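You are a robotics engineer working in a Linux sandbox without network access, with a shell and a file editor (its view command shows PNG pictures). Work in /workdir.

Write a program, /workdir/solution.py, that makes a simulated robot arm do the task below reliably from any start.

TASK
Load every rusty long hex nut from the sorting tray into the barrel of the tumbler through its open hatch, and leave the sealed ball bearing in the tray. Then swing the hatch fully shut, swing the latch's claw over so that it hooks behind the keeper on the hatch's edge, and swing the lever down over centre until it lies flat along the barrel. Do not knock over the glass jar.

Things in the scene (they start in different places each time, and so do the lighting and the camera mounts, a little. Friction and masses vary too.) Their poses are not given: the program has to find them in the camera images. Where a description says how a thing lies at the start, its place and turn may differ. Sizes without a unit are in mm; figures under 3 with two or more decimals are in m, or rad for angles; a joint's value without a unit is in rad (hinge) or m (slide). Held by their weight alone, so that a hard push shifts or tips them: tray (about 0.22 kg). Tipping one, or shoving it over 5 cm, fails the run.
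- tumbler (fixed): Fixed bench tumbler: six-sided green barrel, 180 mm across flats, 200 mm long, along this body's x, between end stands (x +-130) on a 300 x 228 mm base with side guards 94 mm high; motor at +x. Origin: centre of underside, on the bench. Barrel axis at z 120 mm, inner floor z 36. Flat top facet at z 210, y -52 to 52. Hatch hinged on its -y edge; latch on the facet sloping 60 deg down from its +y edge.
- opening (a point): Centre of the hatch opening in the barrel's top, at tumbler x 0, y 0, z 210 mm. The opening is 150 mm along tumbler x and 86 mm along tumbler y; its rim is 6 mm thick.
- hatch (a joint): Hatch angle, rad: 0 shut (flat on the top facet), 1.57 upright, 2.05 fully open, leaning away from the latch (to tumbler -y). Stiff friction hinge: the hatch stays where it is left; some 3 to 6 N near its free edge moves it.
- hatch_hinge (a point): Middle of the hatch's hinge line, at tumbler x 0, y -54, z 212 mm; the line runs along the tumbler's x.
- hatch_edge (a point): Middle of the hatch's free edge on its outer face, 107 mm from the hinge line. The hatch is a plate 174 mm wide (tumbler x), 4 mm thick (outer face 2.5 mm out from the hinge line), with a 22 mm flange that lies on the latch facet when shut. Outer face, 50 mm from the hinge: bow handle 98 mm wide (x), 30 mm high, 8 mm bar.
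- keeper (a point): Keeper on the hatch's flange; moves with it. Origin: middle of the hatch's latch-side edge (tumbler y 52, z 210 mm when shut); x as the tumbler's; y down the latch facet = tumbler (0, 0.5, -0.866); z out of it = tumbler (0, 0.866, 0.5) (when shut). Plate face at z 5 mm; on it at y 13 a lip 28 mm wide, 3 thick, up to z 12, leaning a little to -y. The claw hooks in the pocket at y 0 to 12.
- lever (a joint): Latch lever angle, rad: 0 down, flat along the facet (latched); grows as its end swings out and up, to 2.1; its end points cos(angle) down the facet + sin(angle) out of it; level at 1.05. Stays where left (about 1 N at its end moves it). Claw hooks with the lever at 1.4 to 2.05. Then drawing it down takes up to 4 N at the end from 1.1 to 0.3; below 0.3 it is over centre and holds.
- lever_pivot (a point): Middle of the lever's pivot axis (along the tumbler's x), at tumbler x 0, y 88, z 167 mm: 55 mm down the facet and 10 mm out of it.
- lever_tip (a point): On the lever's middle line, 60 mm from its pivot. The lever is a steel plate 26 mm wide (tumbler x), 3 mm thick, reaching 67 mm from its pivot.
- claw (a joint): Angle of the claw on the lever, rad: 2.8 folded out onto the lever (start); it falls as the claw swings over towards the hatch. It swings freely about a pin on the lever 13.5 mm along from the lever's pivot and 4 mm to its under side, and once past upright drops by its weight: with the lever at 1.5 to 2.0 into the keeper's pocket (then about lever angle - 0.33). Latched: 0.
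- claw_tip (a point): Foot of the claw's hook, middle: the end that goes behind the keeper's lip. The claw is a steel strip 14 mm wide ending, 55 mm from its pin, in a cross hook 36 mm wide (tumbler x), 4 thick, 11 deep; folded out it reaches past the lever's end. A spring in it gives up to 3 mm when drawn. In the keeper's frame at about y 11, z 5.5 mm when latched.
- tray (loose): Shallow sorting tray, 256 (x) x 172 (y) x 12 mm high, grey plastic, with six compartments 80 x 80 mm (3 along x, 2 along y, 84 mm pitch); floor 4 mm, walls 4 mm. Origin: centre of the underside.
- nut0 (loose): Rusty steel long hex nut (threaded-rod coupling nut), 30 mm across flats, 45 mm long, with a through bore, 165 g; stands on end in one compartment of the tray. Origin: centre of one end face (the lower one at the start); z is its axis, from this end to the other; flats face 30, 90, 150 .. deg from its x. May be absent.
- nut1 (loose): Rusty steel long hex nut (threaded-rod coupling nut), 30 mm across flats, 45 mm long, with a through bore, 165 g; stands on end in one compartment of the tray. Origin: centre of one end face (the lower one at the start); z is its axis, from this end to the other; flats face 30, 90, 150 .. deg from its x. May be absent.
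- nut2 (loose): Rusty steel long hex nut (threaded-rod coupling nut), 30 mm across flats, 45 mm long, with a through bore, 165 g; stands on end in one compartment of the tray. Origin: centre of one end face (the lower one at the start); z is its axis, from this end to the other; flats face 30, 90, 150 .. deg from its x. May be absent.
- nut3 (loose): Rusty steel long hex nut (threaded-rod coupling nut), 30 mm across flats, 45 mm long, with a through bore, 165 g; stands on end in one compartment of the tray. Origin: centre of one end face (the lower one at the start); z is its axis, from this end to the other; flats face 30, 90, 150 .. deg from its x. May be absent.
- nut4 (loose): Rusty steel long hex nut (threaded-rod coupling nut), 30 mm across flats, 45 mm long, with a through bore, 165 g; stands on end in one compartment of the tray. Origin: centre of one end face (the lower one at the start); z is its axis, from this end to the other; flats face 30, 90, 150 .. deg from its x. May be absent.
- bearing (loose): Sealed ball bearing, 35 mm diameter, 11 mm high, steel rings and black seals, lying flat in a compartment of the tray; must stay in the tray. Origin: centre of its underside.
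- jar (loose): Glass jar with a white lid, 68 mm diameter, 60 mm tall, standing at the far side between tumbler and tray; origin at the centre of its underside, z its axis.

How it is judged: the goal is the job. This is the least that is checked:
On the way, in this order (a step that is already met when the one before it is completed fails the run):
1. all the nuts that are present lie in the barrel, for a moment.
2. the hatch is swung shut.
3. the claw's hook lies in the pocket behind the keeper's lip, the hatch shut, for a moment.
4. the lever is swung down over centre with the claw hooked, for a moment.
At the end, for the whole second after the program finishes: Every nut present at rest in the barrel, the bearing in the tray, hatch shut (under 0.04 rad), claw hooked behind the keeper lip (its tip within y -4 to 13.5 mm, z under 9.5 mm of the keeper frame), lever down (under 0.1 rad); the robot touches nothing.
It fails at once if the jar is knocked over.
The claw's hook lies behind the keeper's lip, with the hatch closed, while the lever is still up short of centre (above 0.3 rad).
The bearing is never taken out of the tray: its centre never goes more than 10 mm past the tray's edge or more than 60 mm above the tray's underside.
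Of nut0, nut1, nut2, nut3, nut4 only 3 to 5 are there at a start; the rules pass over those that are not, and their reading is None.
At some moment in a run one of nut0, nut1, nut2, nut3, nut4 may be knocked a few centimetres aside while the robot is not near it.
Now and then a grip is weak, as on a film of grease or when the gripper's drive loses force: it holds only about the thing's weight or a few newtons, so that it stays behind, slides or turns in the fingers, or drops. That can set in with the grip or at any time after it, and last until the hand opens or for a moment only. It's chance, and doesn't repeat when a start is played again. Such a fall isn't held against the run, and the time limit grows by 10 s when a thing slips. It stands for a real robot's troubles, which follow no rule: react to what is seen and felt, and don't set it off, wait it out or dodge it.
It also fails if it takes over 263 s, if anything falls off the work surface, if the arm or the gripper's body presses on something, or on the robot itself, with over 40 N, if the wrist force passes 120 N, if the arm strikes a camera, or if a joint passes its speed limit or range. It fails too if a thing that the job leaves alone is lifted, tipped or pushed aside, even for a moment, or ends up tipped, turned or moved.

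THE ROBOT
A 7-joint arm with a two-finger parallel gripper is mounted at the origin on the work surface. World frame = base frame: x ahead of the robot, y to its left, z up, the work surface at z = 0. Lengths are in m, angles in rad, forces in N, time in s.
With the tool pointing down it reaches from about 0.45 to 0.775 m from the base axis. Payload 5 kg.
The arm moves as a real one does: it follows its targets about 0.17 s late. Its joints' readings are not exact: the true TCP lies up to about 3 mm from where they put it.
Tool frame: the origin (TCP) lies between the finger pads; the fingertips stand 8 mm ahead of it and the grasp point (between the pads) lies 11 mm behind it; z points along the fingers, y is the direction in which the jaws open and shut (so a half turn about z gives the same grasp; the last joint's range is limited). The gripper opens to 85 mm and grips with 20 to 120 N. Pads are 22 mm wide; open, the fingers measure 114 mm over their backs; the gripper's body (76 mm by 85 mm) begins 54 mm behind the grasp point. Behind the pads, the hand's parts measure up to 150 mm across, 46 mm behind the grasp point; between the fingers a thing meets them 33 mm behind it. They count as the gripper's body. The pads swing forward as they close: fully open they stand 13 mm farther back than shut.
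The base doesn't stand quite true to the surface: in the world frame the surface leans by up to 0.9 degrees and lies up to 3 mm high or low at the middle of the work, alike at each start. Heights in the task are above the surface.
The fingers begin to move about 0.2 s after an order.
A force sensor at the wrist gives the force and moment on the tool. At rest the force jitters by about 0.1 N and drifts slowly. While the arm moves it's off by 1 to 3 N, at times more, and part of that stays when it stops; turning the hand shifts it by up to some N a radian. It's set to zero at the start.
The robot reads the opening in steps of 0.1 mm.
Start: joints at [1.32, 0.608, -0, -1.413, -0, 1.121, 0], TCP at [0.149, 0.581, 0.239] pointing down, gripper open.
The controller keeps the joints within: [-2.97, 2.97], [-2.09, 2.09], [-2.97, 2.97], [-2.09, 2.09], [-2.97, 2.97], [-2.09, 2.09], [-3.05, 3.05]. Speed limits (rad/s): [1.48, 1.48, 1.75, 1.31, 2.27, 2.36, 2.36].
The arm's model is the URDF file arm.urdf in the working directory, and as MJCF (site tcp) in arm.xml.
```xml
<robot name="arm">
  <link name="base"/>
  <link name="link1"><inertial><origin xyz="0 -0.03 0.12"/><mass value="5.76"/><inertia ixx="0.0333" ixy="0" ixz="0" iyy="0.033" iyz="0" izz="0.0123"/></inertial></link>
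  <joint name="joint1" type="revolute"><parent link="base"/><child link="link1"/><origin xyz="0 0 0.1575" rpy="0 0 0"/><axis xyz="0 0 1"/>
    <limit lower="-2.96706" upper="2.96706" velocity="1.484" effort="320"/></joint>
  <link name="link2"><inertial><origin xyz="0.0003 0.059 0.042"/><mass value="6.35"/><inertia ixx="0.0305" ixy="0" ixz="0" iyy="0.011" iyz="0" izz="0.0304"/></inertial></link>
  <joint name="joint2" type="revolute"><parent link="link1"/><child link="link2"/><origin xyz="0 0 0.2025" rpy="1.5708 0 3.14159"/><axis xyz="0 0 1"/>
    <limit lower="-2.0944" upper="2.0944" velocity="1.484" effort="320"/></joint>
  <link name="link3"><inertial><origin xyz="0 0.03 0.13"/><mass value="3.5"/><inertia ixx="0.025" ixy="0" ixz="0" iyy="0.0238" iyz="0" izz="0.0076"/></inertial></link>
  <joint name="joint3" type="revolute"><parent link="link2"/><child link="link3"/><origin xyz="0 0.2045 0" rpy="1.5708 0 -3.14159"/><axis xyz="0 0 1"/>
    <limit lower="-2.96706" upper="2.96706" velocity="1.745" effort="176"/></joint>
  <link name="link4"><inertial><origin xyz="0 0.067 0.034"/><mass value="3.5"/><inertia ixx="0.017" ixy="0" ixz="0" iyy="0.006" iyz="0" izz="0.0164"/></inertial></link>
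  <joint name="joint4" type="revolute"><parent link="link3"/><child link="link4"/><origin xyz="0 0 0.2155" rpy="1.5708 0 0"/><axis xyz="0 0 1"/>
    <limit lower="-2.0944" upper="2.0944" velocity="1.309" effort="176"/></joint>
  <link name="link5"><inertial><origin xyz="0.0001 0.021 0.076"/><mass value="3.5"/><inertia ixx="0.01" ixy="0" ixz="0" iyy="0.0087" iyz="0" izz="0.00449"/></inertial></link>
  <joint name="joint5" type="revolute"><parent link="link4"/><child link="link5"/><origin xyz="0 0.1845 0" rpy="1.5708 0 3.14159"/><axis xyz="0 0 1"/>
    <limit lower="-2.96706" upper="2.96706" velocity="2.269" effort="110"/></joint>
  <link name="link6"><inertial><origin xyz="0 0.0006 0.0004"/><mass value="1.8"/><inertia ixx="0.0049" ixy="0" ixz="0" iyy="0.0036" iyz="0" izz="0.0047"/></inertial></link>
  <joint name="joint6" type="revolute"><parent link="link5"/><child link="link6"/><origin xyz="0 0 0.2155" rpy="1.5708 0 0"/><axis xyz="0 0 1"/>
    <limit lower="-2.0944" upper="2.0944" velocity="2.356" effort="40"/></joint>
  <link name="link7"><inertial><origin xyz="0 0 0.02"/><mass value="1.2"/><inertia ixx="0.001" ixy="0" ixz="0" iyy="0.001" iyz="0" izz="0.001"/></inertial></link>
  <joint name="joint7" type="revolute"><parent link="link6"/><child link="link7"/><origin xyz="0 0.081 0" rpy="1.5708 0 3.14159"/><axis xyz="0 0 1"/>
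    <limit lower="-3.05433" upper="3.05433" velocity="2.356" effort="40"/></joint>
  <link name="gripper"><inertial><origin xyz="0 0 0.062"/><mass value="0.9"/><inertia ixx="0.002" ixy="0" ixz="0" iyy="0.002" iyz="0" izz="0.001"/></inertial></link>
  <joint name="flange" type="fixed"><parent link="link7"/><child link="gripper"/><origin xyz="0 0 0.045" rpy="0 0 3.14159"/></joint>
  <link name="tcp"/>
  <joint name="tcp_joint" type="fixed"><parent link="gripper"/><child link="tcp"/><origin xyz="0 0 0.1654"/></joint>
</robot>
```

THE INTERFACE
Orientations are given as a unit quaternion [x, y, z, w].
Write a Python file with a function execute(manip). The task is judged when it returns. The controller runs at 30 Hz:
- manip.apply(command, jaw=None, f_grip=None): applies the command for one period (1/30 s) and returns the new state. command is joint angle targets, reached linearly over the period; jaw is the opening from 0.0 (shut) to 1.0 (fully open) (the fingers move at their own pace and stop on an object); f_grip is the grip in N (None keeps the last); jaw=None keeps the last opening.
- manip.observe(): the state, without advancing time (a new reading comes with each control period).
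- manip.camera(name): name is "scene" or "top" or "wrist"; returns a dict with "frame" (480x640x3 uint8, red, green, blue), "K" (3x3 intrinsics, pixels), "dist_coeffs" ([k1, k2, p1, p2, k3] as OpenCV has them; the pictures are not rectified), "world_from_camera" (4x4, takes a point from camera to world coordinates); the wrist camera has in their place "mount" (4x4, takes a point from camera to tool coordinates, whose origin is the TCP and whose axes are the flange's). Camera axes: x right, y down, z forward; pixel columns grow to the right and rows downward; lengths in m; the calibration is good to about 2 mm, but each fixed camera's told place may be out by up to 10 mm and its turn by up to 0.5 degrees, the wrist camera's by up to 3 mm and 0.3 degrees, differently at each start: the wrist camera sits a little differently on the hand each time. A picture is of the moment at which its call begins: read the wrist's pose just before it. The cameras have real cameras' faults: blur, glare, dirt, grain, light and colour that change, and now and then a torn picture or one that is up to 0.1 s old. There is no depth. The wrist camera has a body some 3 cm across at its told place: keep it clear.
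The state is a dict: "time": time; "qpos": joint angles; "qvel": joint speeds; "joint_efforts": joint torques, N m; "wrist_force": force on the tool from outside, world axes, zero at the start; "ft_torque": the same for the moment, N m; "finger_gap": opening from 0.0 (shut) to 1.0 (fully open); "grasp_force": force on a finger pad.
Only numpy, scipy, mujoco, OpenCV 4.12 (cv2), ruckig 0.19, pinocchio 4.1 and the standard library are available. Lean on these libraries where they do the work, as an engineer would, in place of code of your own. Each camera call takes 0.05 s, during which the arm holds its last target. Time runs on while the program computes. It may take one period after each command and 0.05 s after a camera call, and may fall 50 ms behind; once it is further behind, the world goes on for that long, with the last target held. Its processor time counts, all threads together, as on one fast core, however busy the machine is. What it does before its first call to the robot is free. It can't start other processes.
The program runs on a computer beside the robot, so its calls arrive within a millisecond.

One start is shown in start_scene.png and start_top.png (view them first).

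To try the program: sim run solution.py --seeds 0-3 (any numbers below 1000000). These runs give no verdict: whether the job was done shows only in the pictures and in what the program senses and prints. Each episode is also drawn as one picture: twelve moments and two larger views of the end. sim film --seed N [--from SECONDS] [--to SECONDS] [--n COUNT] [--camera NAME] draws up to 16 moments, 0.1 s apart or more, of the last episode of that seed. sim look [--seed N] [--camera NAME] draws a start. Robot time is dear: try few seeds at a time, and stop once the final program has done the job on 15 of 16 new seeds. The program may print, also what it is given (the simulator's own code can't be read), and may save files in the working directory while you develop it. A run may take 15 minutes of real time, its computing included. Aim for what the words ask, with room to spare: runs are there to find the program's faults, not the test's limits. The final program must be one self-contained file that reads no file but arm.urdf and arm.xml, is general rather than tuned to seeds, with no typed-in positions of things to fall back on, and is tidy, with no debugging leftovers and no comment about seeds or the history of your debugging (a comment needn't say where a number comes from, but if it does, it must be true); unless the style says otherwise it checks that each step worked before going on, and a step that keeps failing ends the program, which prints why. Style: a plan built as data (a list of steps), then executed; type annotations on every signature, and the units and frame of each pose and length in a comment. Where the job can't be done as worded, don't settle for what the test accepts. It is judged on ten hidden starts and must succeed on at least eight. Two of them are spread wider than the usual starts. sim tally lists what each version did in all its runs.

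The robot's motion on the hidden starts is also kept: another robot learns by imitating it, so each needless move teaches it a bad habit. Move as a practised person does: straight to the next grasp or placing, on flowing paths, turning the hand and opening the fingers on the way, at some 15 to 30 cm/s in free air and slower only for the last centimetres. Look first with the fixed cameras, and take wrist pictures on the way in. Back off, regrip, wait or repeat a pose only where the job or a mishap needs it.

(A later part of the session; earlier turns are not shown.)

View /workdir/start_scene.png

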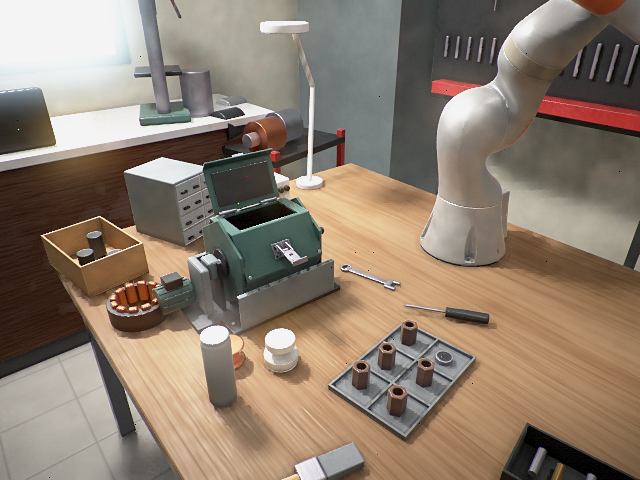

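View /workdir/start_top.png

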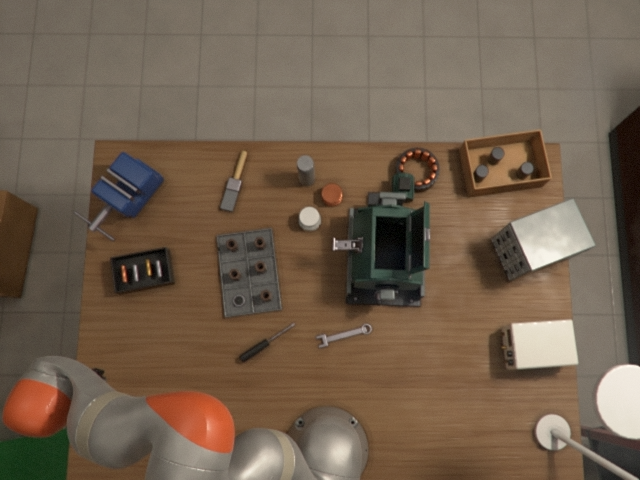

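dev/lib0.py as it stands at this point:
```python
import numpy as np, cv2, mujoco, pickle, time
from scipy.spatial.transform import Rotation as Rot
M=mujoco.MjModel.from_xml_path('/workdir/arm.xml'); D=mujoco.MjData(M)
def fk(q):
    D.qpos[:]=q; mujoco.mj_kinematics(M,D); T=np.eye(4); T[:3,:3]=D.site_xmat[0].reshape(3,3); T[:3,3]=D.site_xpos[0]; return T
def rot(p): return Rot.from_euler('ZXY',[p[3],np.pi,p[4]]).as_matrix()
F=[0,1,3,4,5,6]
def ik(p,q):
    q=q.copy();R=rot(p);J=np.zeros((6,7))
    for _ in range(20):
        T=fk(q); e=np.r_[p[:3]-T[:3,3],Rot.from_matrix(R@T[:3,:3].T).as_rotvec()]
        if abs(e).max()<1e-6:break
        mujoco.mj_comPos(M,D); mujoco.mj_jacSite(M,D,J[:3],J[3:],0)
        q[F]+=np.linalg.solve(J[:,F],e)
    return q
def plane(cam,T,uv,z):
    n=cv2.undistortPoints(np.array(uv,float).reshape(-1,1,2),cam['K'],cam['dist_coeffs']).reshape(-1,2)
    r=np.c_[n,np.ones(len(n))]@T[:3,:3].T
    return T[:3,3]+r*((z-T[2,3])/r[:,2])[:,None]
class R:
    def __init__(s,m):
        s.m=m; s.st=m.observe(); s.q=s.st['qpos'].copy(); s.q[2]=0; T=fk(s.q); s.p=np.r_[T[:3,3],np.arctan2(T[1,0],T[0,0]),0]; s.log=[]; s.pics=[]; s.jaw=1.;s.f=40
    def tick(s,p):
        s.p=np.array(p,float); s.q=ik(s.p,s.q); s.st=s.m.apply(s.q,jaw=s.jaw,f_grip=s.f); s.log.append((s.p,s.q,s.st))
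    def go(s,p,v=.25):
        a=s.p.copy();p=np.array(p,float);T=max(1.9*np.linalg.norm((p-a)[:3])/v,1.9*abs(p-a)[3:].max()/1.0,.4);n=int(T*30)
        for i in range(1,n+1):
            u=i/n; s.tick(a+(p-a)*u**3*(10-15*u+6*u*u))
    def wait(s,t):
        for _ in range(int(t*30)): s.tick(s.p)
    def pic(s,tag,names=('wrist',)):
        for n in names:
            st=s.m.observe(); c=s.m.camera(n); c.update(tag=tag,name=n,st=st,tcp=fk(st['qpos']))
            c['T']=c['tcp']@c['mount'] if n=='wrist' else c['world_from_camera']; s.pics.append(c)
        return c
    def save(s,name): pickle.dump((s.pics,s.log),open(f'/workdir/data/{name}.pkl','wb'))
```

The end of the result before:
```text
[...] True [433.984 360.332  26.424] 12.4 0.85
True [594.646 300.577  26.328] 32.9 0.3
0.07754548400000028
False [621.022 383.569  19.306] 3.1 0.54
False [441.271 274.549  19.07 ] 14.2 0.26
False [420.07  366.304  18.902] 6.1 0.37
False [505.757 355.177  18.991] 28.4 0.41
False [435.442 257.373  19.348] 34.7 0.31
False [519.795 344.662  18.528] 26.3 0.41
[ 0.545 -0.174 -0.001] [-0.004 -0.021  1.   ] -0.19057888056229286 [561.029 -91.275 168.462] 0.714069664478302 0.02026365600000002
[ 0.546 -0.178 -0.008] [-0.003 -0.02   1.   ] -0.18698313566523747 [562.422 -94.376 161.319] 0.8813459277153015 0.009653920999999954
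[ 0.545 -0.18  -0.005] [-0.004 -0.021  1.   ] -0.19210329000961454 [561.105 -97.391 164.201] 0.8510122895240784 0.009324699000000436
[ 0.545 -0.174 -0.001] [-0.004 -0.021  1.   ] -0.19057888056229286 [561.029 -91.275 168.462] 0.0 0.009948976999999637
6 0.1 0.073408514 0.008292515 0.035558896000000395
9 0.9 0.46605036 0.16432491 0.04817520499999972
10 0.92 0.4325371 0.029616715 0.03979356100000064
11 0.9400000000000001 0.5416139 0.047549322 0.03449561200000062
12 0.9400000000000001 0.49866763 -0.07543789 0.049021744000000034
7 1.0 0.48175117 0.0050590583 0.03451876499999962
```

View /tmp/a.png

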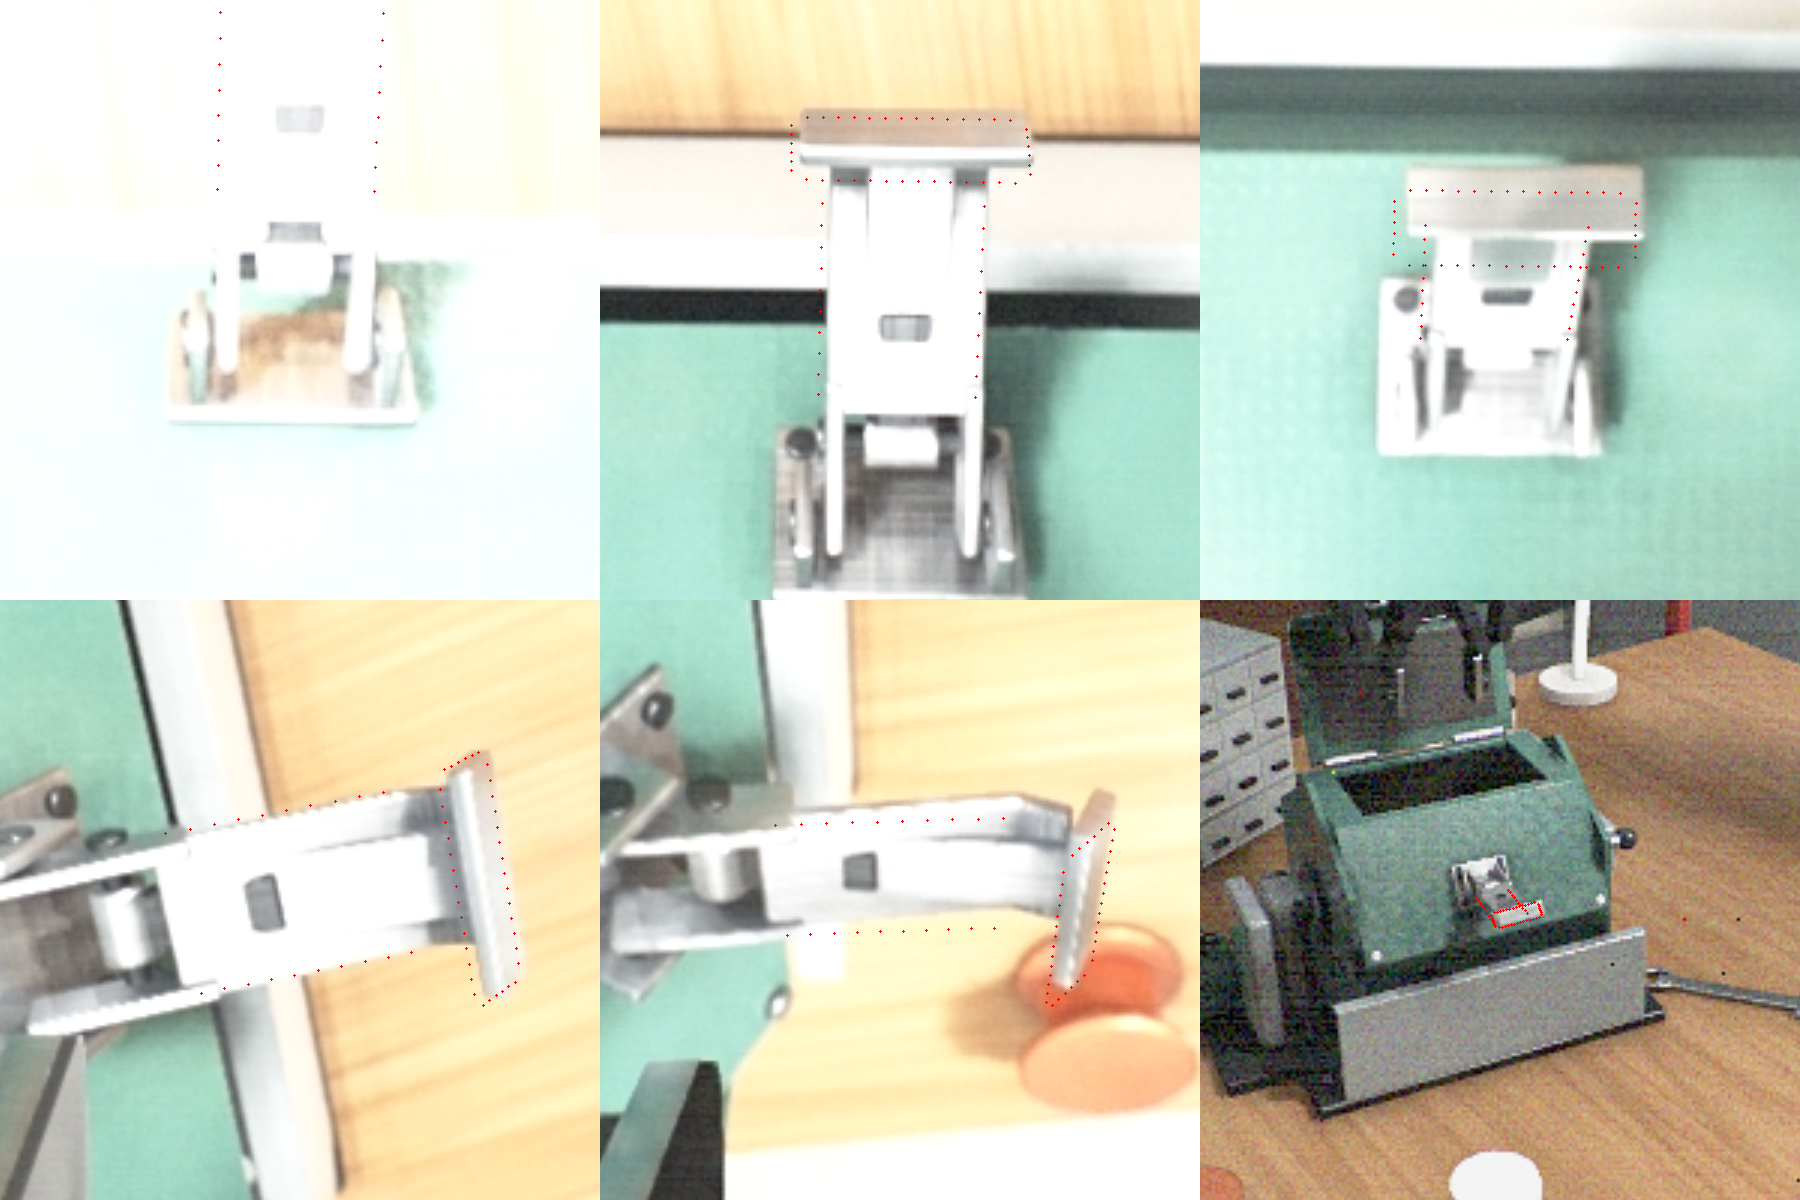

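```bash
cd /workdir; sed -i 's/0\.022, \*/0.0212, */g' src/b_vision.py; cat > src/c_arm.py <<'E'
# ---------------------------------------------------------------- the robot

class Robot:
    """Runs the hand along a queue of waypoints, rounding the corners with a moving average.

    Times are those of the unrounded path; the arm itself gets there about `DELAY` later.
    """
    PERIOD = 1 / 30
    DELAY = 0.37
    TAPS = np.arange(1, 12) * PERIOD  # s back along the path
    WEIGHTS = np.hanning(13)[1:-1] / np.hanning(13).sum()
    USED = [0, 1, 3, 4, 5, 6]  # the elbow's swivel is left alone
    TURN_SPEED = 1.0  # rad/s
    CRASH = 35.0  # N at the wrist
    GRIP = 70.0  # N

    def __init__(self, manip: Any) -> None:
        self.model = pin.buildModelFromUrdf("arm.urdf")
        self.data = self.model.createData()
        self.tcp = self.model.getFrameId("tcp")
        self.manip, self.state = manip, manip.observe()
        self.jaw = JAW_SPAN  # m, the opening ordered
        self.mount_error = np.eye(4)  # true from told place of the wrist camera, tool frame
        self.clock = 0.0
        self.hold_here()

    def tool(self, joints: Array | None = None) -> Array:
        """The tool's frame at these joint angles, or at the measured ones."""
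        joints = self.state["qpos"] if joints is None else joints
        pin.framesForwardKinematics(self.model, self.data, np.asarray(joints, float))
        return self.data.oMf[self.tcp].homogeneous

    @property
    def gap(self) -> float:
        """Distance between the pads (m)."""
        return self.state["finger_gap"] * JAW_SPAN

    @property
    def force(self) -> Array:
        """Force on the tool (N, world)."""
        return np.asarray(self.state["wrist_force"])

    @property
    def goal(self) -> Array:
        """The last pose queued."""
        return self.path[-1][1:6].copy()

    @property
    def arrival(self) -> float:
        """When the path reaches the last pose queued (s)."""
        return float(self.path[-1][0])

    def solve(self, pose: Array) -> Array | None:
        """Joint angles for a pose, near the last ones queued; None if it is out of reach."""
        joints, wanted = self.path[-1][6:].copy(), tool_frame(pose)
        for _ in range(30):
            tool = self.tool(joints)
            error = np.r_[wanted[:3, 3] - tool[:3, 3], pin.log3(wanted[:3, :3] @ tool[:3, :3].T)]
            if np.abs(error).max() < 2e-5:
                return joints if (np.abs(joints) < self.model.upperPositionLimit - 0.02).all() else None
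            jacobian = pin.computeFrameJacobian(self.model, self.data, joints, self.tcp,
                                                pin.LOCAL_WORLD_ALIGNED)
            change = np.linalg.solve(jacobian[:, self.USED], error)
            joints[self.USED] += change / max(1.0, np.abs(change).max() / 0.4)
        return None

    def queue(self, pose: Array, speed: float) -> float:
        """Add a straight leg to a pose at `speed` (m/s); returns the time of its end."""
        if self.arrival < self.clock:
            self.path.append(np.r_[self.clock, self.path[-1][1:]])
        start = self.goal
        span = pose - start
        span[3] = wrap(span[3])
        length, turn = np.linalg.norm(span[:3]), np.abs(span[3:]).max()
        pieces = int(max(length / 0.025, turn / 0.15)) + 1
        for piece in range(1, pieces + 1):
            between = start + span * piece / pieces
            joints = self.solve(between)
            if joints is None:
                raise StepFailed(f"the hand cannot reach {between[:3].round(3)}")
            by_joints = np.abs(joints - self.path[-1][6:]) / (0.6 * self.model.velocityLimit)
            duration = max(length / speed / pieces, turn / self.TURN_SPEED / pieces, *by_joints, 1e-4)
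            self.path.append(np.r_[self.arrival + duration, between, joints])
        return self.arrival

    def along(self, times: Array) -> Array:
        """Rows of [time, pose, joints] on the unrounded path."""
        knots = np.array(self.path)
        return np.stack([np.interp(times, knots[:, 0], column) for column in knots.T], -1)

    def replan(self) -> None:
        """Forget the rest of the path; the next leg flows on from the present motion."""
        now = np.r_[self.clock, self.along(np.array(self.clock))[1:]]
        self.path = [knot for knot in self.path if knot[0] < self.clock][-60:] + [now]

    def hold_here(self) -> None:
        """Drop the path and hold the measured pose."""
        tool = self.tool()
        heading = np.arctan2(tool[0, 1], -tool[1, 1])
        lean = np.arctan2(-tool[2, 0], -tool[2, 2])
        self.path = [np.r_[self.clock, tool[:3, 3], heading, lean, self.state["qpos"]]]

    def tick(self) -> None:
        """One control period; time spent on a picture is made up, a longer pause is not."""
        self.clock += self.PERIOD + min(self.manip.observe()["time"] - self.state["time"], 0.05)
        joints = self.WEIGHTS @ self.along(self.clock - self.TAPS)[:, 6:]
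        self.state = self.manip.apply(joints, jaw=self.jaw / JAW_SPAN, f_grip=self.GRIP)
        if np.linalg.norm(self.force) > self.CRASH:
            self.back_off()
            raise StepFailed("the hand ran into something")

    def back_off(self) -> None:
        """Stop, and give way a few mm to the force on the tool."""
        self.hold_here()
        self.queue(self.goal + np.r_[0.004 * unit(self.force), 0, 0], 0.1)
        for _ in range(12):
            self.clock += self.PERIOD
            joints = self.along(np.array(self.clock))[6:]
            self.state = self.manip.apply(joints, jaw=self.jaw / JAW_SPAN, f_grip=self.GRIP)

    def run(self, until: float, stop: Callable[[], bool] = lambda: False) -> bool:
        """Follow the path up to a time (s); returns True if `stop` ended it sooner."""
        while self.clock < until:
            self.tick()
            if stop():
                return True
        return False

    def look(self, name: str, holding: bool = False) -> View:
        """A picture from one of the cameras; `holding` says that a nut is between the pads."""
        state = self.manip.observe()
        shot = self.manip.camera(name)
        lens = shot["frame"], np.asarray(shot["K"]), np.asarray(shot["dist_coeffs"])
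        if name != "wrist":
            return View(*lens, np.asarray(shot["world_from_camera"]))
        mount = self.mount_error @ shot["mount"]
        return View(*lens, self.tool(state["qpos"]) @ mount,
                    hand_mask(View(*lens, mount), state["finger_gap"] * JAW_SPAN, holding))

    def calibrate_wrist_camera(self) -> bool:
        """Correct the camera's told place by where it sees the open pads; True if that worked."""
        shot = self.manip.camera("wrist")
        view = View(shot["frame"], *(np.asarray(shot[key]) for key in ("K", "dist_coeffs", "mount")))
        pads = fit_frame([(view, pad_outline())], np.eye(4), [0.003] * 3 + [1e-4] * 3, (14, 6, 3, 2))
        found = view.support(placed(pads, pad_outline())) > 0.7
        if found:
            self.mount_error = np.linalg.inv(pads)
        return found


E
cat > src/d_task.py <<'E'
# ---------------------------------------------------------------- the job

FREE_SPEED, NEAR_SPEED, PUSH_SPEED = 0.27, 0.10, 0.08  # m/s
CARRY_Z = 0.262  # m, TCP over the tumbler's base: a held nut clears the rim
RELEASE_Z = 0.176  # m, TCP over the tumbler's base: the nut is in the barrel, the knuckles out
HOVER = 0.075  # m back from the grasp, along the tool
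JAW_MARGIN = 0.018  # m, opening beyond the width to be gripped
STRADDLE_GAP = 0.031  # m, wider than the lever and narrower than the hook
LEVER_UP = 1.8  # rad, within the range where the claw drops into the pocket
TUMBLER_BOXES = (  # m, tumbler frame: centre and half size
    ((0, 0, 0), (0.15, 0.114, 0.01)), ((0, 0, 0), (0.115, 0.114, 0.094)),
    ((0, 0, 0.12), (0.105, 0.104, 0.04)), ((0, 0, 0.12), (0.105, 0.08, 0.09)),
    ((0.03, 0, 0), (0.18, 0.05, 0.15)), ((0, 0.11, 0.17), (0.022, 0.055, 0.035)))


@dataclass
class Grasp:
    pose: Array
    width: float  # m, of the nut between the pads

    def backed(self, distance: float) -> Array:
        """The pose drawn back along the tool by `distance` (m)."""
        return self.pose - np.r_[distance * tool_frame(self.pose)[:3, 2], 0, 0]


def hand_points(gap: float) -> Array:
    """Points on the hand, wrist and camera (m, tool frame), swept back along the approach."""
    half, tip, across = gap / 2, fingertip(gap), np.array([-1, 1])
    points = np.vstack([
        box_corners((-0.011, 0, 0.011), np.outer(across, (half, half + 0.008)), tip),
        box_corners((-0.008, 0.008), across * (half + 0.015), tip - 0.015),
        box_corners((-0.02, 0.02), across * (half + 0.03), -0.045),
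        box_corners((-0.02, 0.02), across * 0.07, -0.06),
        box_corners((-0.038, 0, 0.038), (-0.04, 0, 0.04), -0.065),
        box_corners((0.09,), (-0.035, 0), -0.115),
        box_corners((-0.05, 0, 0.05), (-0.05, 0, 0.05), -0.165)])
    return np.vstack([points - (0, 0, back) for back in np.arange(0, 0.09, 0.02)])


def box_distance(points: Array, centre: Vector, half: Vector) -> Array:
    """Signed distance (m) from points to a box that is square to their frame."""
    beyond = np.abs(points - centre) - half
    return np.linalg.norm(np.maximum(beyond, 0), axis=-1) + np.minimum(beyond.max(-1), 0)


class Job:
    """What is known of the bench, and the steps that work on it."""

    def __init__(self, robot: Robot) -> None:
        self.robot = robot
        self.tray = self.tumbler = np.eye(4)  # frames
        self.jar = np.zeros(3)  # m, world, middle of the lid
        self.trays: dict[str, Array] = {}  # the tray's frame as each fixed camera has it
        self.nuts: list[Nut] = []  # those last seen outside the barrel
        self.missing: list[Array] = []  # m, world: where a nut was last seen before it went
        self.loaded = 0
        self.tray_measured = False
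        self.tumbler_sightings: list[tuple[View, Array]] = []
        self.lever = 1.05  # rad

    # ---- looking

    def survey(self) -> None:
        """Find everything with the fixed cameras."""
        if not self.robot.calibrate_wrist_camera():
            raise StepFailed("the wrist camera does not show the pads")
        top, scene = self.robot.look("top"), self.robot.look("scene")
        on_bench = (0.01, 0.01, 1e-4, 1e-4, 1e-4, 0.1)
        self.tray = fit_frame([(top, tray_outline())], find_tray(top), on_bench, (2, 2))
        self.trays = {"top": self.tray, "scene": locate(scene, tray_outline(), self.tray,
                                                       TRAY_HEIGHT, TRAY_HALF, on_bench)}
        self.tumbler = find_tumbler(top, self.tray)
        self.jar = find_jar(top, self.tumbler, self.tray)
        self.nuts = self.nuts_in_tray({"top": top, "scene": scene})
        if not self.nuts:
            raise StepFailed("the fixed cameras show no nuts in the tray")

    def nuts_in_tray(self, views: dict[str, View]) -> list[Nut]:
        """The nuts that the fixed cameras show in the tray, taken to be standing."""
        spots = find_rust([(view, self.trays[name]) for name, view in views.items()])
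        return [Nut(self.tray @ frame_at((x, y, TRAY_FLOOR + NUT_LENGTH / 2))) for x, y in spots]

    def measure_tray(self, view: View) -> None:
        """Place the tray by the wrist camera, and with it all that the top camera placed."""
        tray = locate(view, tray_outline(), self.tray, TRAY_HEIGHT, TRAY_HALF,
                      (0.01, 0.01, 0.004, 0.003, 0.003, 0.1))
        print("tray", tray[:3, 3] - self.tray[:3, 3], view.support(placed(tray, tray_outline())))  #DBG
        if view.support(placed(tray, tray_outline())) > 0.35:
            shift = frame_at(tray[:3, 3] - self.tray[:3, 3])
            for nut in self.nuts:
                nut.frame = tray @ np.linalg.inv(self.tray) @ nut.frame
            if not self.tumbler_sightings:
                self.tumbler, self.jar = shift @ self.tumbler, to_outer(shift, self.jar)
            self.tray, self.tray_measured = tray, True

    def measure_tumbler(self, view: View) -> bool:
        """Refine the tumbler's frame with a picture taken at rest; True if it fits."""
        outline = np.vstack([opening_outline(to_inner(self.tumbler, view.frame[:3, 3])),
                             facet_outline()])
        sightings = [*self.tumbler_sightings[:2], (view, outline)]
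        if self.tumbler_sightings:
            frame = fit_frame(sightings, self.tumbler, [0.002] * 3 + [0.004] * 3)
        else:
            frame = locate(view, outline, self.tumbler, RIM_Z, (0.09, 0.11),
                           (0.01, 0.01, 0.004, 0.004, 0.004, 0.1))
        fits = np.nanmean(np.r_[view.edge_match(placed(frame, outline), 1.5), 0]) > 0.45
        print("tumbler", 1000 * (frame[:3, 3] - self.tumbler[:3, 3]), frame[:3, 2:].T, round(yaw_of(frame), 4), np.nanmean(np.r_[view.edge_match(placed(frame, outline), 1.5), 0]))  #DBG
        if fits:
            self.tumbler, self.tumbler_sightings = frame, sightings
        return fits

    def read_lever(self, view: View, levers: Array, claws: Array) -> tuple[float, float]:
        """The lever angle (rad) of the pair of joint angles that fits best, and how well."""
        eye = to_inner(self.tumbler, view.frame[:3, 3])
        outlines = np.vstack([latch_outline(eye, *pair) for pair in zip(levers, claws)])
        match = view.edge_match(placed(self.tumbler, outlines), 2.0)
        scores = np.nan_to_num(match).reshape(len(levers), -1).mean(1)
        print("lever", levers[scores.argmax()], claws[scores.argmax()], scores.max())  #DBG
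        return float(levers[scores.argmax()]), float(scores.max())

    def update_nuts(self, view: View, about: Array, half: Vector) -> None:
        """Bring the list of nuts up to date within `half` (m, tray x and y) of `about`."""
        found = [nut for nut in find_nuts(view, self.tray, about, half, True) if nut.support > 0.55]

        def was(nut: Nut) -> bool:
            return any(np.linalg.norm(nut.centre - other.centre) < 0.02 for other in found)

        def in_sight(nut: Nut) -> bool:
            offset = np.abs(to_inner(self.tray, nut.centre) - to_inner(self.tray, about))[:2]
            corners = nut.centre + box_corners(*[(-0.018, 0, 0.018)] * 2, (0.02,))
            return (offset < np.subtract(half, 0.018)).all() and view.sample(corners[None])[1].all()

        gone = [nut for nut in self.nuts if in_sight(nut) and not was(nut)]
        if gone or self.missing:
            found += self.lying_nuts(view, about, half, found)
        kept = [nut for nut in self.nuts if not in_sight(nut) and not was(nut)]
        lost = [*self.missing, *(nut.centre for nut in gone if not was(nut) and nut.support)]
        shortfall = len(self.missing) + sum(nut.support > 0 for nut in self.nuts) \
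            - len(found) - sum(nut.support > 0 for nut in kept)
        self.missing = lost[:max(shortfall, 0)]
        self.nuts = kept + found
        print(f"{self.robot.state['time']:.1f} nuts", [(n.centre.round(4)[:2].tolist(), n.standing, round(n.support, 2)) for n in found], len(kept), len(gone), len(self.missing))  #DBG

    def lying_nuts(self, view: View, about: Array, half: Vector, standing: list[Nut]) -> list[Nut]:
        """Nuts on their sides within `half` (m, tray x and y) of `about`, but for `standing`."""
        nuts: list[Nut] = []
        for nut in sorted(find_nuts(view, self.tray, about, half, False), key=lambda n: -n.support):
            if nut.support > 0.5 and all(np.linalg.norm((nut.centre - other.centre)[:2]) > 0.028
                                         for other in standing + nuts):
                nuts.append(nut)
        return nuts

    # ---- poses

    def at(self, x: float, yz: Vector, lean: float = 0.0) -> Array:
        """Pose with the TCP at x and (y, z) (m, tumbler frame) and the jaws along the barrel."""
        return np.r_[to_outer(self.tumbler, (x, *yz)), yaw_of(self.tumbler) + np.pi / 2, lean]

    def touching(self, yz: Array, lean: float, side: float, ahead: float) -> Array:
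        """Pose that puts the tool's point x = `side`, z = `ahead` (m) at (y, z) (m, tumbler)."""
        return self.at(0.0, swung(yz, -lean, -side, ahead), lean)

    def over_edge(self, pose: Array, y: float, z: float) -> Array:
        """Where the way from the opening to a pose crosses tumbler y, raised to z (m)."""
        inside, spot = self.at(0.0, (0.0, z)), to_inner(self.tumbler, pose[:3])
        share = y / max(spot[1], y)
        turn = wrap(pose[3] - inside[3]) * share * 0.5
        return self.at(spot[0] * share, (spot[1] * share, z)) + [0, 0, 0, turn, 0]

    def clearance(self, points: Array, target: Nut) -> Array:
        """Distance (m) from world points to the nearest thing on the bench but `target`."""
        on_tumbler, on_tray = to_inner(self.tumbler, points), to_inner(self.tray, points)
        distances = [box_distance(on_tumbler, *box) for box in TUMBLER_BOXES]
        cell = on_tray[..., :2] - (np.array([0.5, 0]) * TRAY_PITCH)
        to_wall = np.abs((cell + TRAY_PITCH / 2) % TRAY_PITCH - TRAY_PITCH / 2).min(-1) - 0.002
        distances.append(np.maximum(to_wall, box_distance(on_tray, 0, (*TRAY_HALF, TRAY_HEIGHT))))
        distances.append(np.maximum(np.linalg.norm((points - self.jar)[..., :2], axis=-1) - 0.042,
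                                    points[..., 2] - self.jar[2] - 0.005))
        for nut in self.nuts:
            if nut is not target:
                local = to_inner(nut.frame, points)
                distances.append(np.maximum(np.hypot(local[..., 0], local[..., 1]) - NUT_RADIUS,
                                            np.abs(local[..., 2]) - NUT_LENGTH / 2))
        return np.min(distances, 0)

    def choose_grasp(self, nut: Nut) -> Grasp:
        """The reachable grasp with room for the hand that turns and leans it least."""
        usual, present = self.at(0.0, (0, 0))[3], self.robot.goal[3]
        if nut.standing:
            flats = yaw_of(nut.frame) if nut.support else usual
            options = [(flats + k * np.pi / 3, NUT_FLATS) for k in range(6)]
        else:
            axis = np.arctan2(nut.frame[1, 2], nut.frame[0, 2])
            options = [(axis + k * np.pi / 2, NUT_LENGTH if k % 2 else 2 * NUT_RADIUS)
                       for k in range(4)]
        rated = []
        for heading, width in options:
            turn = abs(wrap(heading - usual))
            if turn > 2.0:
                continue
            for lean in (0.0, -0.25, 0.25, -0.5, 0.5):
                lift = 0.002 + 0.008 * abs(lean) * (not nut.standing)
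                grasp = Grasp(np.r_[nut.centre + (0, 0, lift - 0.003 * (not nut.standing)),
                                    heading, lean], width)
                effort = turn + 0.3 * abs(wrap(heading - present)) + 3 * abs(lean)
                rated.append((effort + 0.5 * (width == NUT_LENGTH), grasp))
        best, least = None, np.inf
        for effort, grasp in sorted(rated, key=lambda pair: pair[0]):
            if effort >= least:
                break
            hand = to_outer(tool_frame(grasp.pose), hand_points(grasp.width + JAW_MARGIN))
            cost = effort + 600 * max(0.005 - self.clearance(hand, nut).min(), 0)
            if cost < least and all(self.robot.solve(pose) is not None
                                    for pose in (grasp.pose, grasp.backed(HOVER))):
                best, least = grasp, cost
        if best is None:
            raise StepFailed(f"the nut at {nut.centre.round(3)} is out of reach")
        return best

    # ---- loading

    def holding(self) -> bool:
        """Whether the closed fingers have a nut between them."""
        return self.robot.jaw == 0 and 0.024 < self.robot.gap < 0.056

    def nearest_nut(self, point: Array) -> Nut | None:
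        """The known nut nearest to a world point (m)."""
        return min(self.nuts, key=lambda nut: np.linalg.norm(nut.centre - point), default=None)

    def rise(self) -> None:
        """Queue the way up and out from wherever the hand is."""
        pose = self.robot.goal
        x, y, z = to_inner(self.tumbler, pose[:3])
        if abs(x) < OPENING_HALF[0] and abs(y) < OPENING_HALF[1] and z < RIM_Z:
            self.robot.queue(self.at(x, (y, RIM_Z + 0.012)), 0.2)
        elif z < 0.09:
            self.robot.queue(Grasp(pose, 0).backed(0.09 - z), 0.2)

    def travel(self, pose: Array) -> float:
        """Queue the way to a pose over the bench, passing above the tumbler; returns its end."""
        self.rise()
        start, end = (to_inner(self.tumbler, p[:3]) for p in (self.robot.goal, pose))
        if start[1] < 0.04:
            self.robot.queue(self.over_edge(pose, 0.04, 0.245), FREE_SPEED)
            self.robot.queue(self.over_edge(pose, 0.17, 0.235), FREE_SPEED)
        elif min(start[1], end[1]) < 0.2 and np.linalg.norm((end - start)[:2]) > 0.04:
            for spot in (self.robot.goal, pose):
                self.robot.queue(np.r_[spot[:2], max(spot[2], 0.24), spot[3:]], FREE_SPEED)
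        return self.robot.queue(pose, FREE_SPEED)

    def pick_nut(self) -> None:
        """Go to the nut nearest the tumbler, homing in with wrist pictures, and grip it."""
        robot = self.robot
        nut = self.nearest_nut(self.tumbler[:3, 3])
        grasp = self.choose_grasp(nut)
        robot.jaw = grasp.width + JAW_MARGIN
        self.travel(grasp.backed(HOVER + 0.05))
        robot.run(robot.queue(grasp.backed(HOVER), 0.16) - 0.05)
        for sighting in range(7):
            view = robot.look("wrist")
            if not self.tray_measured:
                self.measure_tray(view)
            before = nut.centre
            on_tray = (np.abs(to_inner(self.tray, before)[:2]) < TRAY_HALF).all()
            if sighting == 0 and on_tray:
                self.update_nuts(view, self.tray[:3, 3], np.add(TRAY_HALF, 0.03))
            else:
                self.update_nuts(view, before, (0.075, 0.075))
            nut = self.nearest_nut(before)
            if nut is None:
                raise StepFailed("the nut is no longer where it was")
            grasp = self.choose_grasp(nut)
            robot.jaw = grasp.width + JAW_MARGIN
            robot.replan()
            aside = to_inner(tool_frame(grasp.pose), robot.goal[:3])
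            lined_up = (np.hypot(*aside[:2]) < 0.004 and abs(robot.goal[4] - grasp.pose[4]) < 0.05
                        and abs(wrap(robot.goal[3] - grasp.pose[3])) < 0.1)
            if lined_up and sighting > 0 and nut.support and np.linalg.norm(nut.centre - before) < 0.004:
                break
            if lined_up and nut.support and -aside[2] > 0.05:
                robot.run(robot.queue(grasp.backed(0.045), NEAR_SPEED) - 0.03)
            elif np.hypot(*aside[:2]) < 0.03 and -aside[2] > 0.06:
                robot.run(robot.queue(grasp.backed(0.05), NEAR_SPEED) + 0.05)
            else:
                robot.run(self.travel(grasp.backed(HOVER)) + 0.2)
        else:
            raise StepFailed("the wrist camera gives no steady fix on the nut")
        robot.queue(grasp.backed(0.03), NEAR_SPEED)
        self.close_on(nut, grasp)

    def close_on(self, nut: Nut, grasp: Grasp) -> None:
        """Go down the last centimetres and close the fingers."""
        robot = self.robot
        resting = robot.force
        if robot.run(robot.queue(grasp.pose, 0.07) + 0.2,
                     lambda: np.linalg.norm(robot.force - resting) > 12):
            robot.back_off()
            raise StepFailed("the fingers met something on the way down to the nut")
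        robot.jaw = 0.0
        robot.run(robot.clock + 1.2, lambda: robot.state["grasp_force"] > 25 or robot.gap < 0.02)
        print(f"{robot.state['time']:.1f} grip", robot.gap, robot.state["grasp_force"], grasp.pose)  #DBG
        if not self.holding():
            robot.jaw = grasp.width + JAW_MARGIN
            raise StepFailed("the fingers closed on nothing")
        self.nuts.remove(nut)

    def carry(self, until: float) -> None:
        """Follow the path up to a time (s), watching that the nut stays in the hand."""
        robot = self.robot
        if robot.run(until, lambda: not self.holding()):
            robot.replan()
            robot.jaw = NUT_FLATS + JAW_MARGIN
            self.missing.append(robot.tool()[:3, 3].copy())
            raise StepFailed("the nut slipped out of the fingers")

    def put_nut_in(self) -> None:
        """Carry the held nut into the barrel and let it go."""
        robot = self.robot
        x = 0.018 * (-1) ** self.loaded
        self.rise()
        if to_inner(self.tumbler, robot.goal[:3])[1] > 0.06:
            robot.queue(self.over_edge(robot.goal, 0.19, CARRY_Z - 0.008), FREE_SPEED)
            robot.queue(self.at(x, (0.045, CARRY_Z)), FREE_SPEED)
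        if not self.tumbler_sightings:
            self.carry(robot.queue(self.at(0.0, (0.012, CARRY_Z)), 0.2) + 0.42)
            if not any(self.measure_tumbler(robot.look("wrist", holding=True)) for _ in range(3)):
                raise StepFailed("the wrist camera does not show the opening")
        robot.queue(self.at(x, (0.005, RIM_Z + 0.025)), 0.2)
        self.carry(robot.queue(self.at(x, (0.005, RELEASE_Z)), 0.15) + 0.12)
        width = robot.gap
        robot.jaw = width + JAW_MARGIN
        if not robot.run(robot.clock + 1.5, lambda: robot.gap > width + 0.008):
            raise StepFailed("the fingers do not open")
        self.loaded += 1
        print(f"{robot.state['time']:.1f} loaded")  #DBG
        if self.loaded <= 2:
            self.measure_tumbler(robot.look("wrist"))

    def search(self) -> None:
        """Look over the bench with the wrist camera for a nut that went missing."""
        raise StepFailed("search")

    def load_nut(self) -> None:
        """Bring one nut from the bench into the barrel."""
        if not self.holding():
            if self.missing:
                self.search()
            if not self.nuts:
                return
            self.pick_nut()
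        self.put_nut_in()

    def load_the_rest(self) -> None:
        """Check that no nut is left outside the barrel, and load any that is."""
        if not (self.nuts or self.missing or self.holding()):
            self.nuts = self.nuts_in_tray({name: self.robot.look(name) for name in self.trays})
        while self.nuts or self.missing or self.holding():
            self.load_nut()

    # ---- hatch and latch

    def press_home(self, pose: Array, firm: float) -> bool:
        """Creep on to a pose just beyond a hard stop; True once the force reaches `firm` (N)."""
        robot = self.robot
        stopped = robot.run(robot.queue(pose, 0.012) + Robot.DELAY,
                            lambda: np.linalg.norm(robot.force) > firm)
        print(f"{robot.state['time']:.1f} press", stopped, robot.force, 1000 * to_inner(self.tumbler, robot.tool()[:3, 3]))  #DBG
        robot.hold_here()
        return stopped

    def shut_hatch(self) -> None:
        """Reach over the hatch and push it shut with the closed fingers."""
        robot, tip = self.robot, fingertip(0)

        def pushing(angle: float) -> Array:
            return self.touching(swung(HINGE, angle, 0.095, 0.0025), 0.0, PAD_HALF_WIDTH, tip)

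        robot.queue(self.at(0.0, (0.005, 0.27)), FREE_SPEED)
        robot.run(robot.arrival - 0.15)
        robot.jaw = 0.0
        for yz in ((-0.02, 0.358), (-0.115, 0.355), (-0.133, 0.325), (-0.125, 0.302)):
            robot.queue(self.at(0.0, yz), FREE_SPEED)
        for angle in np.linspace(1.75, 0.1, 12):
            robot.queue(pushing(angle), 0.15 if angle > 0.3 else 0.07)
        robot.run(robot.queue(pushing(0.015), 0.05))
        if not self.press_home(pushing(-0.05), 12.0):
            raise StepFailed("the hatch does not come to a stop")
        height = to_inner(self.tumbler, robot.tool()[:3, 3])[2] - tip - HINGE[1] - 0.0025
        if height > 0.003:
            raise StepFailed(f"the hatch stops {1000 * height:.0f} mm short of shut")

    def hook_claw(self) -> None:
        """Raise the lever from below, then part the fingers round it and swing the claw over."""
        robot = self.robot
        robot.queue(self.at(0.0, (0.045, 0.245)), 0.2)
        robot.run(robot.queue(self.at(0.0, (0.14, 0.245), 0.4), 0.2) + 0.15)
        view = robot.look("wrist")
        frame = fit_frame([(view, facet_outline())], self.tumbler, (0.002, 0.002, 0.0005, 1e-4, 1e-4, 1e-4))
        print("latch", 1000 * to_inner(self.tumbler, frame[:3, 3]), view.support(placed(frame, facet_outline())))  #DBG
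        self.tumbler = self.tumbler @ frame_at((to_inner(self.tumbler, frame[:3, 3])[0], 0, 0))
        levers = np.arange(0.3, 2.1, 0.03)
        self.lever, _ = self.read_lever(view, levers, 0 * levers + CLAW_FOLDED)
        for turn, radius, lean in ((0.25, 0.105, 0.6), (-0.25, 0.1, 0.85)):
            robot.queue(self.touching(swung(LEVER_PIVOT, FACET_SLOPE + self.lever + turn, radius),
                                      lean, -PAD_HALF_WIDTH, 0.0), 0.2)
        for lever, lean in zip(np.linspace(self.lever - 0.25, LEVER_UP, 8), np.linspace(0.9, 0.6, 8)):
            robot.queue(self.touching(swung(LEVER_PIVOT, FACET_SLOPE + lever, 0.06, -0.0035),
                                      lean, -PAD_HALF_WIDTH, -0.002), PUSH_SPEED)
        robot.run(robot.arrival)
        robot.jaw = STRADDLE_GAP
        robot.run(robot.clock + 1.5, lambda: robot.gap > STRADDLE_GAP - 0.001)
        robot.look("wrist")  #DBG
        folded = FACET_SLOPE + LEVER_UP + 0.17
        for direction, lean in zip(np.linspace(folded, 1.92, 7), np.linspace(0.6, 0.1, 7)):
            robot.queue(self.touching(swung(claw_pin(LEVER_UP), direction, 0.059),
                                      lean, -PAD_HALF_WIDTH, -0.005), PUSH_SPEED)
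        robot.run(robot.arrival + 0.45)
        robot.look("wrist")  #DBG
        robot.look("scene")  #DBG

    def draw_lever(self) -> None:
        """Press the lever down over centre with the closed fingertips."""
        robot = self.robot

        def pressing(lever: float) -> Array:
            lean = float(np.interp(lever, (0, LEVER_UP), (0.6, 0.1)))
            corner = PAD_HALF_WIDTH * abs(np.sin(FACET_SLOPE + lever + lean))
            tip = swung(LEVER_PIVOT, FACET_SLOPE + lever, 0.054, 0.002 + corner)
            return self.touching(tip, lean, 0.0, fingertip(0))

        robot.jaw = 0.0
        robot.queue(pressing(LEVER_UP + 0.2), 0.05)
        robot.run(robot.clock + 1.5, lambda: robot.gap < 0.015)
        for lever in np.linspace(LEVER_UP, 0.15, 12):
            robot.queue(pressing(lever), PUSH_SPEED)
        robot.run(robot.queue(pressing(0.04), 0.04))
        self.press_home(pressing(-0.1), 12.0)

    def withdraw(self) -> None:
        """Take the hand away and check the latch."""
        robot = self.robot
        robot.queue(self.at(0.0, (0.15, 0.165), 0.55), 0.15)
        robot.run(robot.queue(self.at(0.0, (0.12, 0.25), 0.3), 0.2) + 0.5)
        robot.look("wrist")  #DBG
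        robot.look("scene")  #DBG


# ---------------------------------------------------------------- the plan

@dataclass(frozen=True)
class Step:
    name: str
    action: Callable[[], None]  # checks its own result and raises StepFailed if that is bad
    tries: int


def build_plan(job: Job) -> list[Step]:
    """The steps for the bench as surveyed."""
    return [
        *(Step(f"load nut {n + 1}", job.load_nut, 5) for n in range(len(job.nuts))),
        Step("make sure that no nut is left", job.load_the_rest, 5),
        Step("shut the hatch", job.shut_hatch, 1),
        Step("hook the claw behind the keeper", job.hook_claw, 1),
        Step("draw the lever down", job.draw_lever, 1),
        Step("withdraw and check the latch", job.withdraw, 1),
    ]


def carry_out(plan: Sequence[Step]) -> bool:
    """Do the steps in order; returns False at the first one that fails all its tries."""
    for step in plan:
        for _ in range(step.tries):
            try:
                step.action()
                break
            except StepFailed as failure:
                print(f"{step.name}: {failure}")
        else:
            print(f"Stopped: could not {step.name} in {step.tries} tries.")
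            return False
    return True


def execute(manip: Any) -> None:
    """Survey the bench, then build the plan and carry it out."""
    job = Job(Robot(manip))
    if carry_out([Step("survey the bench", job.survey, 4)]) and carry_out(build_plan(job)):
        print(f"Done: {job.loaded} nuts loaded, hatch shut, latch fastened.")
E
cat > dev/build.sh <<'E'
cd /workdir; cat src/a_head.py src/b_vision.py src/c_arm.py src/d_task.py > dev/full.py; grep -v '#DBG' dev/full.py > solution.py
cat dev/full.py dev/rec.py > dev/run.py
E
cat > dev/rec.py <<'E'


_execute = execute
class _Rec:
    def __init__(s, m): s.m=m; s.pics=[]; s.log=[]; s.job=None
    def observe(s): return s.m.observe()
    def apply(s, q, jaw=None, f_grip=None):
        st=s.m.apply(q, jaw=jaw, f_grip=f_grip); s.log.append((np.array(q), jaw, st)); return st
    def camera(s, n):
        st=s.m.observe(); c=s.m.camera(n); j=_J[-1]
        d=dict(c); d.update(name=n, st=st, tag=f"{st['time']:.1f}", tum=j.tumbler.copy(), tray=j.tray.copy(), nuts=[(x.frame.copy(),x.standing) for x in j.nuts], holding=j.holding())
        if n=='wrist': d['mount']=j.robot.mount_error@c['mount']; d['T']=j.robot.tool(st['qpos'])@d['mount']
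        else: d['T']=c['world_from_camera']
        s.pics.append(d); return c
_J=[]; _init=Job.__init__
def _i(self,*a): _init(self,*a); _J.append(self)
Job.__init__=_i
def execute(manip):
    import pickle, time, traceback
    np.set_printoptions(precision=3, suppress=True, linewidth=200)
    r=_Rec(manip)
    try: _execute(r)
    except Exception: print(traceback.format_exc()[-900:])
    finally:
        name='r_%d'%(time.time()*100%1e8); print(name)
        pickle.dump((r.pics,r.log),open(f'/workdir/data/{name}.pkl','wb'))
E
sh dev/build.sh; time sim run dev/run.py --seeds 0
```

```text
seed 0: ran (5.43 s, 0.05 s of it while the program computed)
  peaks (forces smoothed over 0.04 s; joint_speed as a share of its limit): {'wrist_N': 14.65, 'joint_speed': 0.38}
  printed:
    tray [-0.006 -0.001  0.002] 0.8344786167144775
    2.5 nuts [([0.6094, 0.2843], True, 0.85), ([0.6045, 0.3712], True, 0.72), ([0.5131, 0.3578], True, 0.71), ([0.4408, 0.2792], True, 0.73), ([0.4339, 0.3609], True, 0.91)] 0 0 0
    2.9 nuts [([0.6099, 0.2841], True, 0.86)] 4 0 0
    4.1 grip 0.028792505854800938 70.4957001353614 [0.61  0.284 0.029 1.674 0.   ]
    back (most recent call last):
      File "/workdir/dev/run.py", line 1179, in execute
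        try: _execute(r)
             ~~~~~~~~^^^
      File "/workdir/dev/run.py", line 1156, in execute
        if carry_out([Step("survey the bench", job.survey, 4)]) and carry_out(build_plan(job)):
                                                                    ~~~~~~~~~^^^^^^^^^^^^^^^^^
      File "/workdir/dev/run.py", line 1143, in carry_out
        step.action()
        ~~~~~~~~~~~^^
      File "/workdir/dev/run.py", line 1019, in load_nut
        self.pick_nut()
        ~~~~~~~~~~~~~^^
      File "/workdir/dev/run.py", line 958, in pick_nut
        self.close_on(nut, grasp)
        ~~~~~~~~~~~~~^^^^^^^^^^^^
      File "/workdir/dev/run.py", line 974, in close_on
        self.nuts.remove(nut)
        ~~~~~~~~~~~~~~~~^^^^^
      File "<string>", line 13, in __eq__
    ValueError: The truth value of an array with more than one element is ambiguous. Use a.any() or a.all()
    
    r_21916284
seed 0 drawn, picture: /workdir/pics/film_18_0.png
1 run

real	0m26.391s
user	0m0.064s
sys	0m0.025s
```

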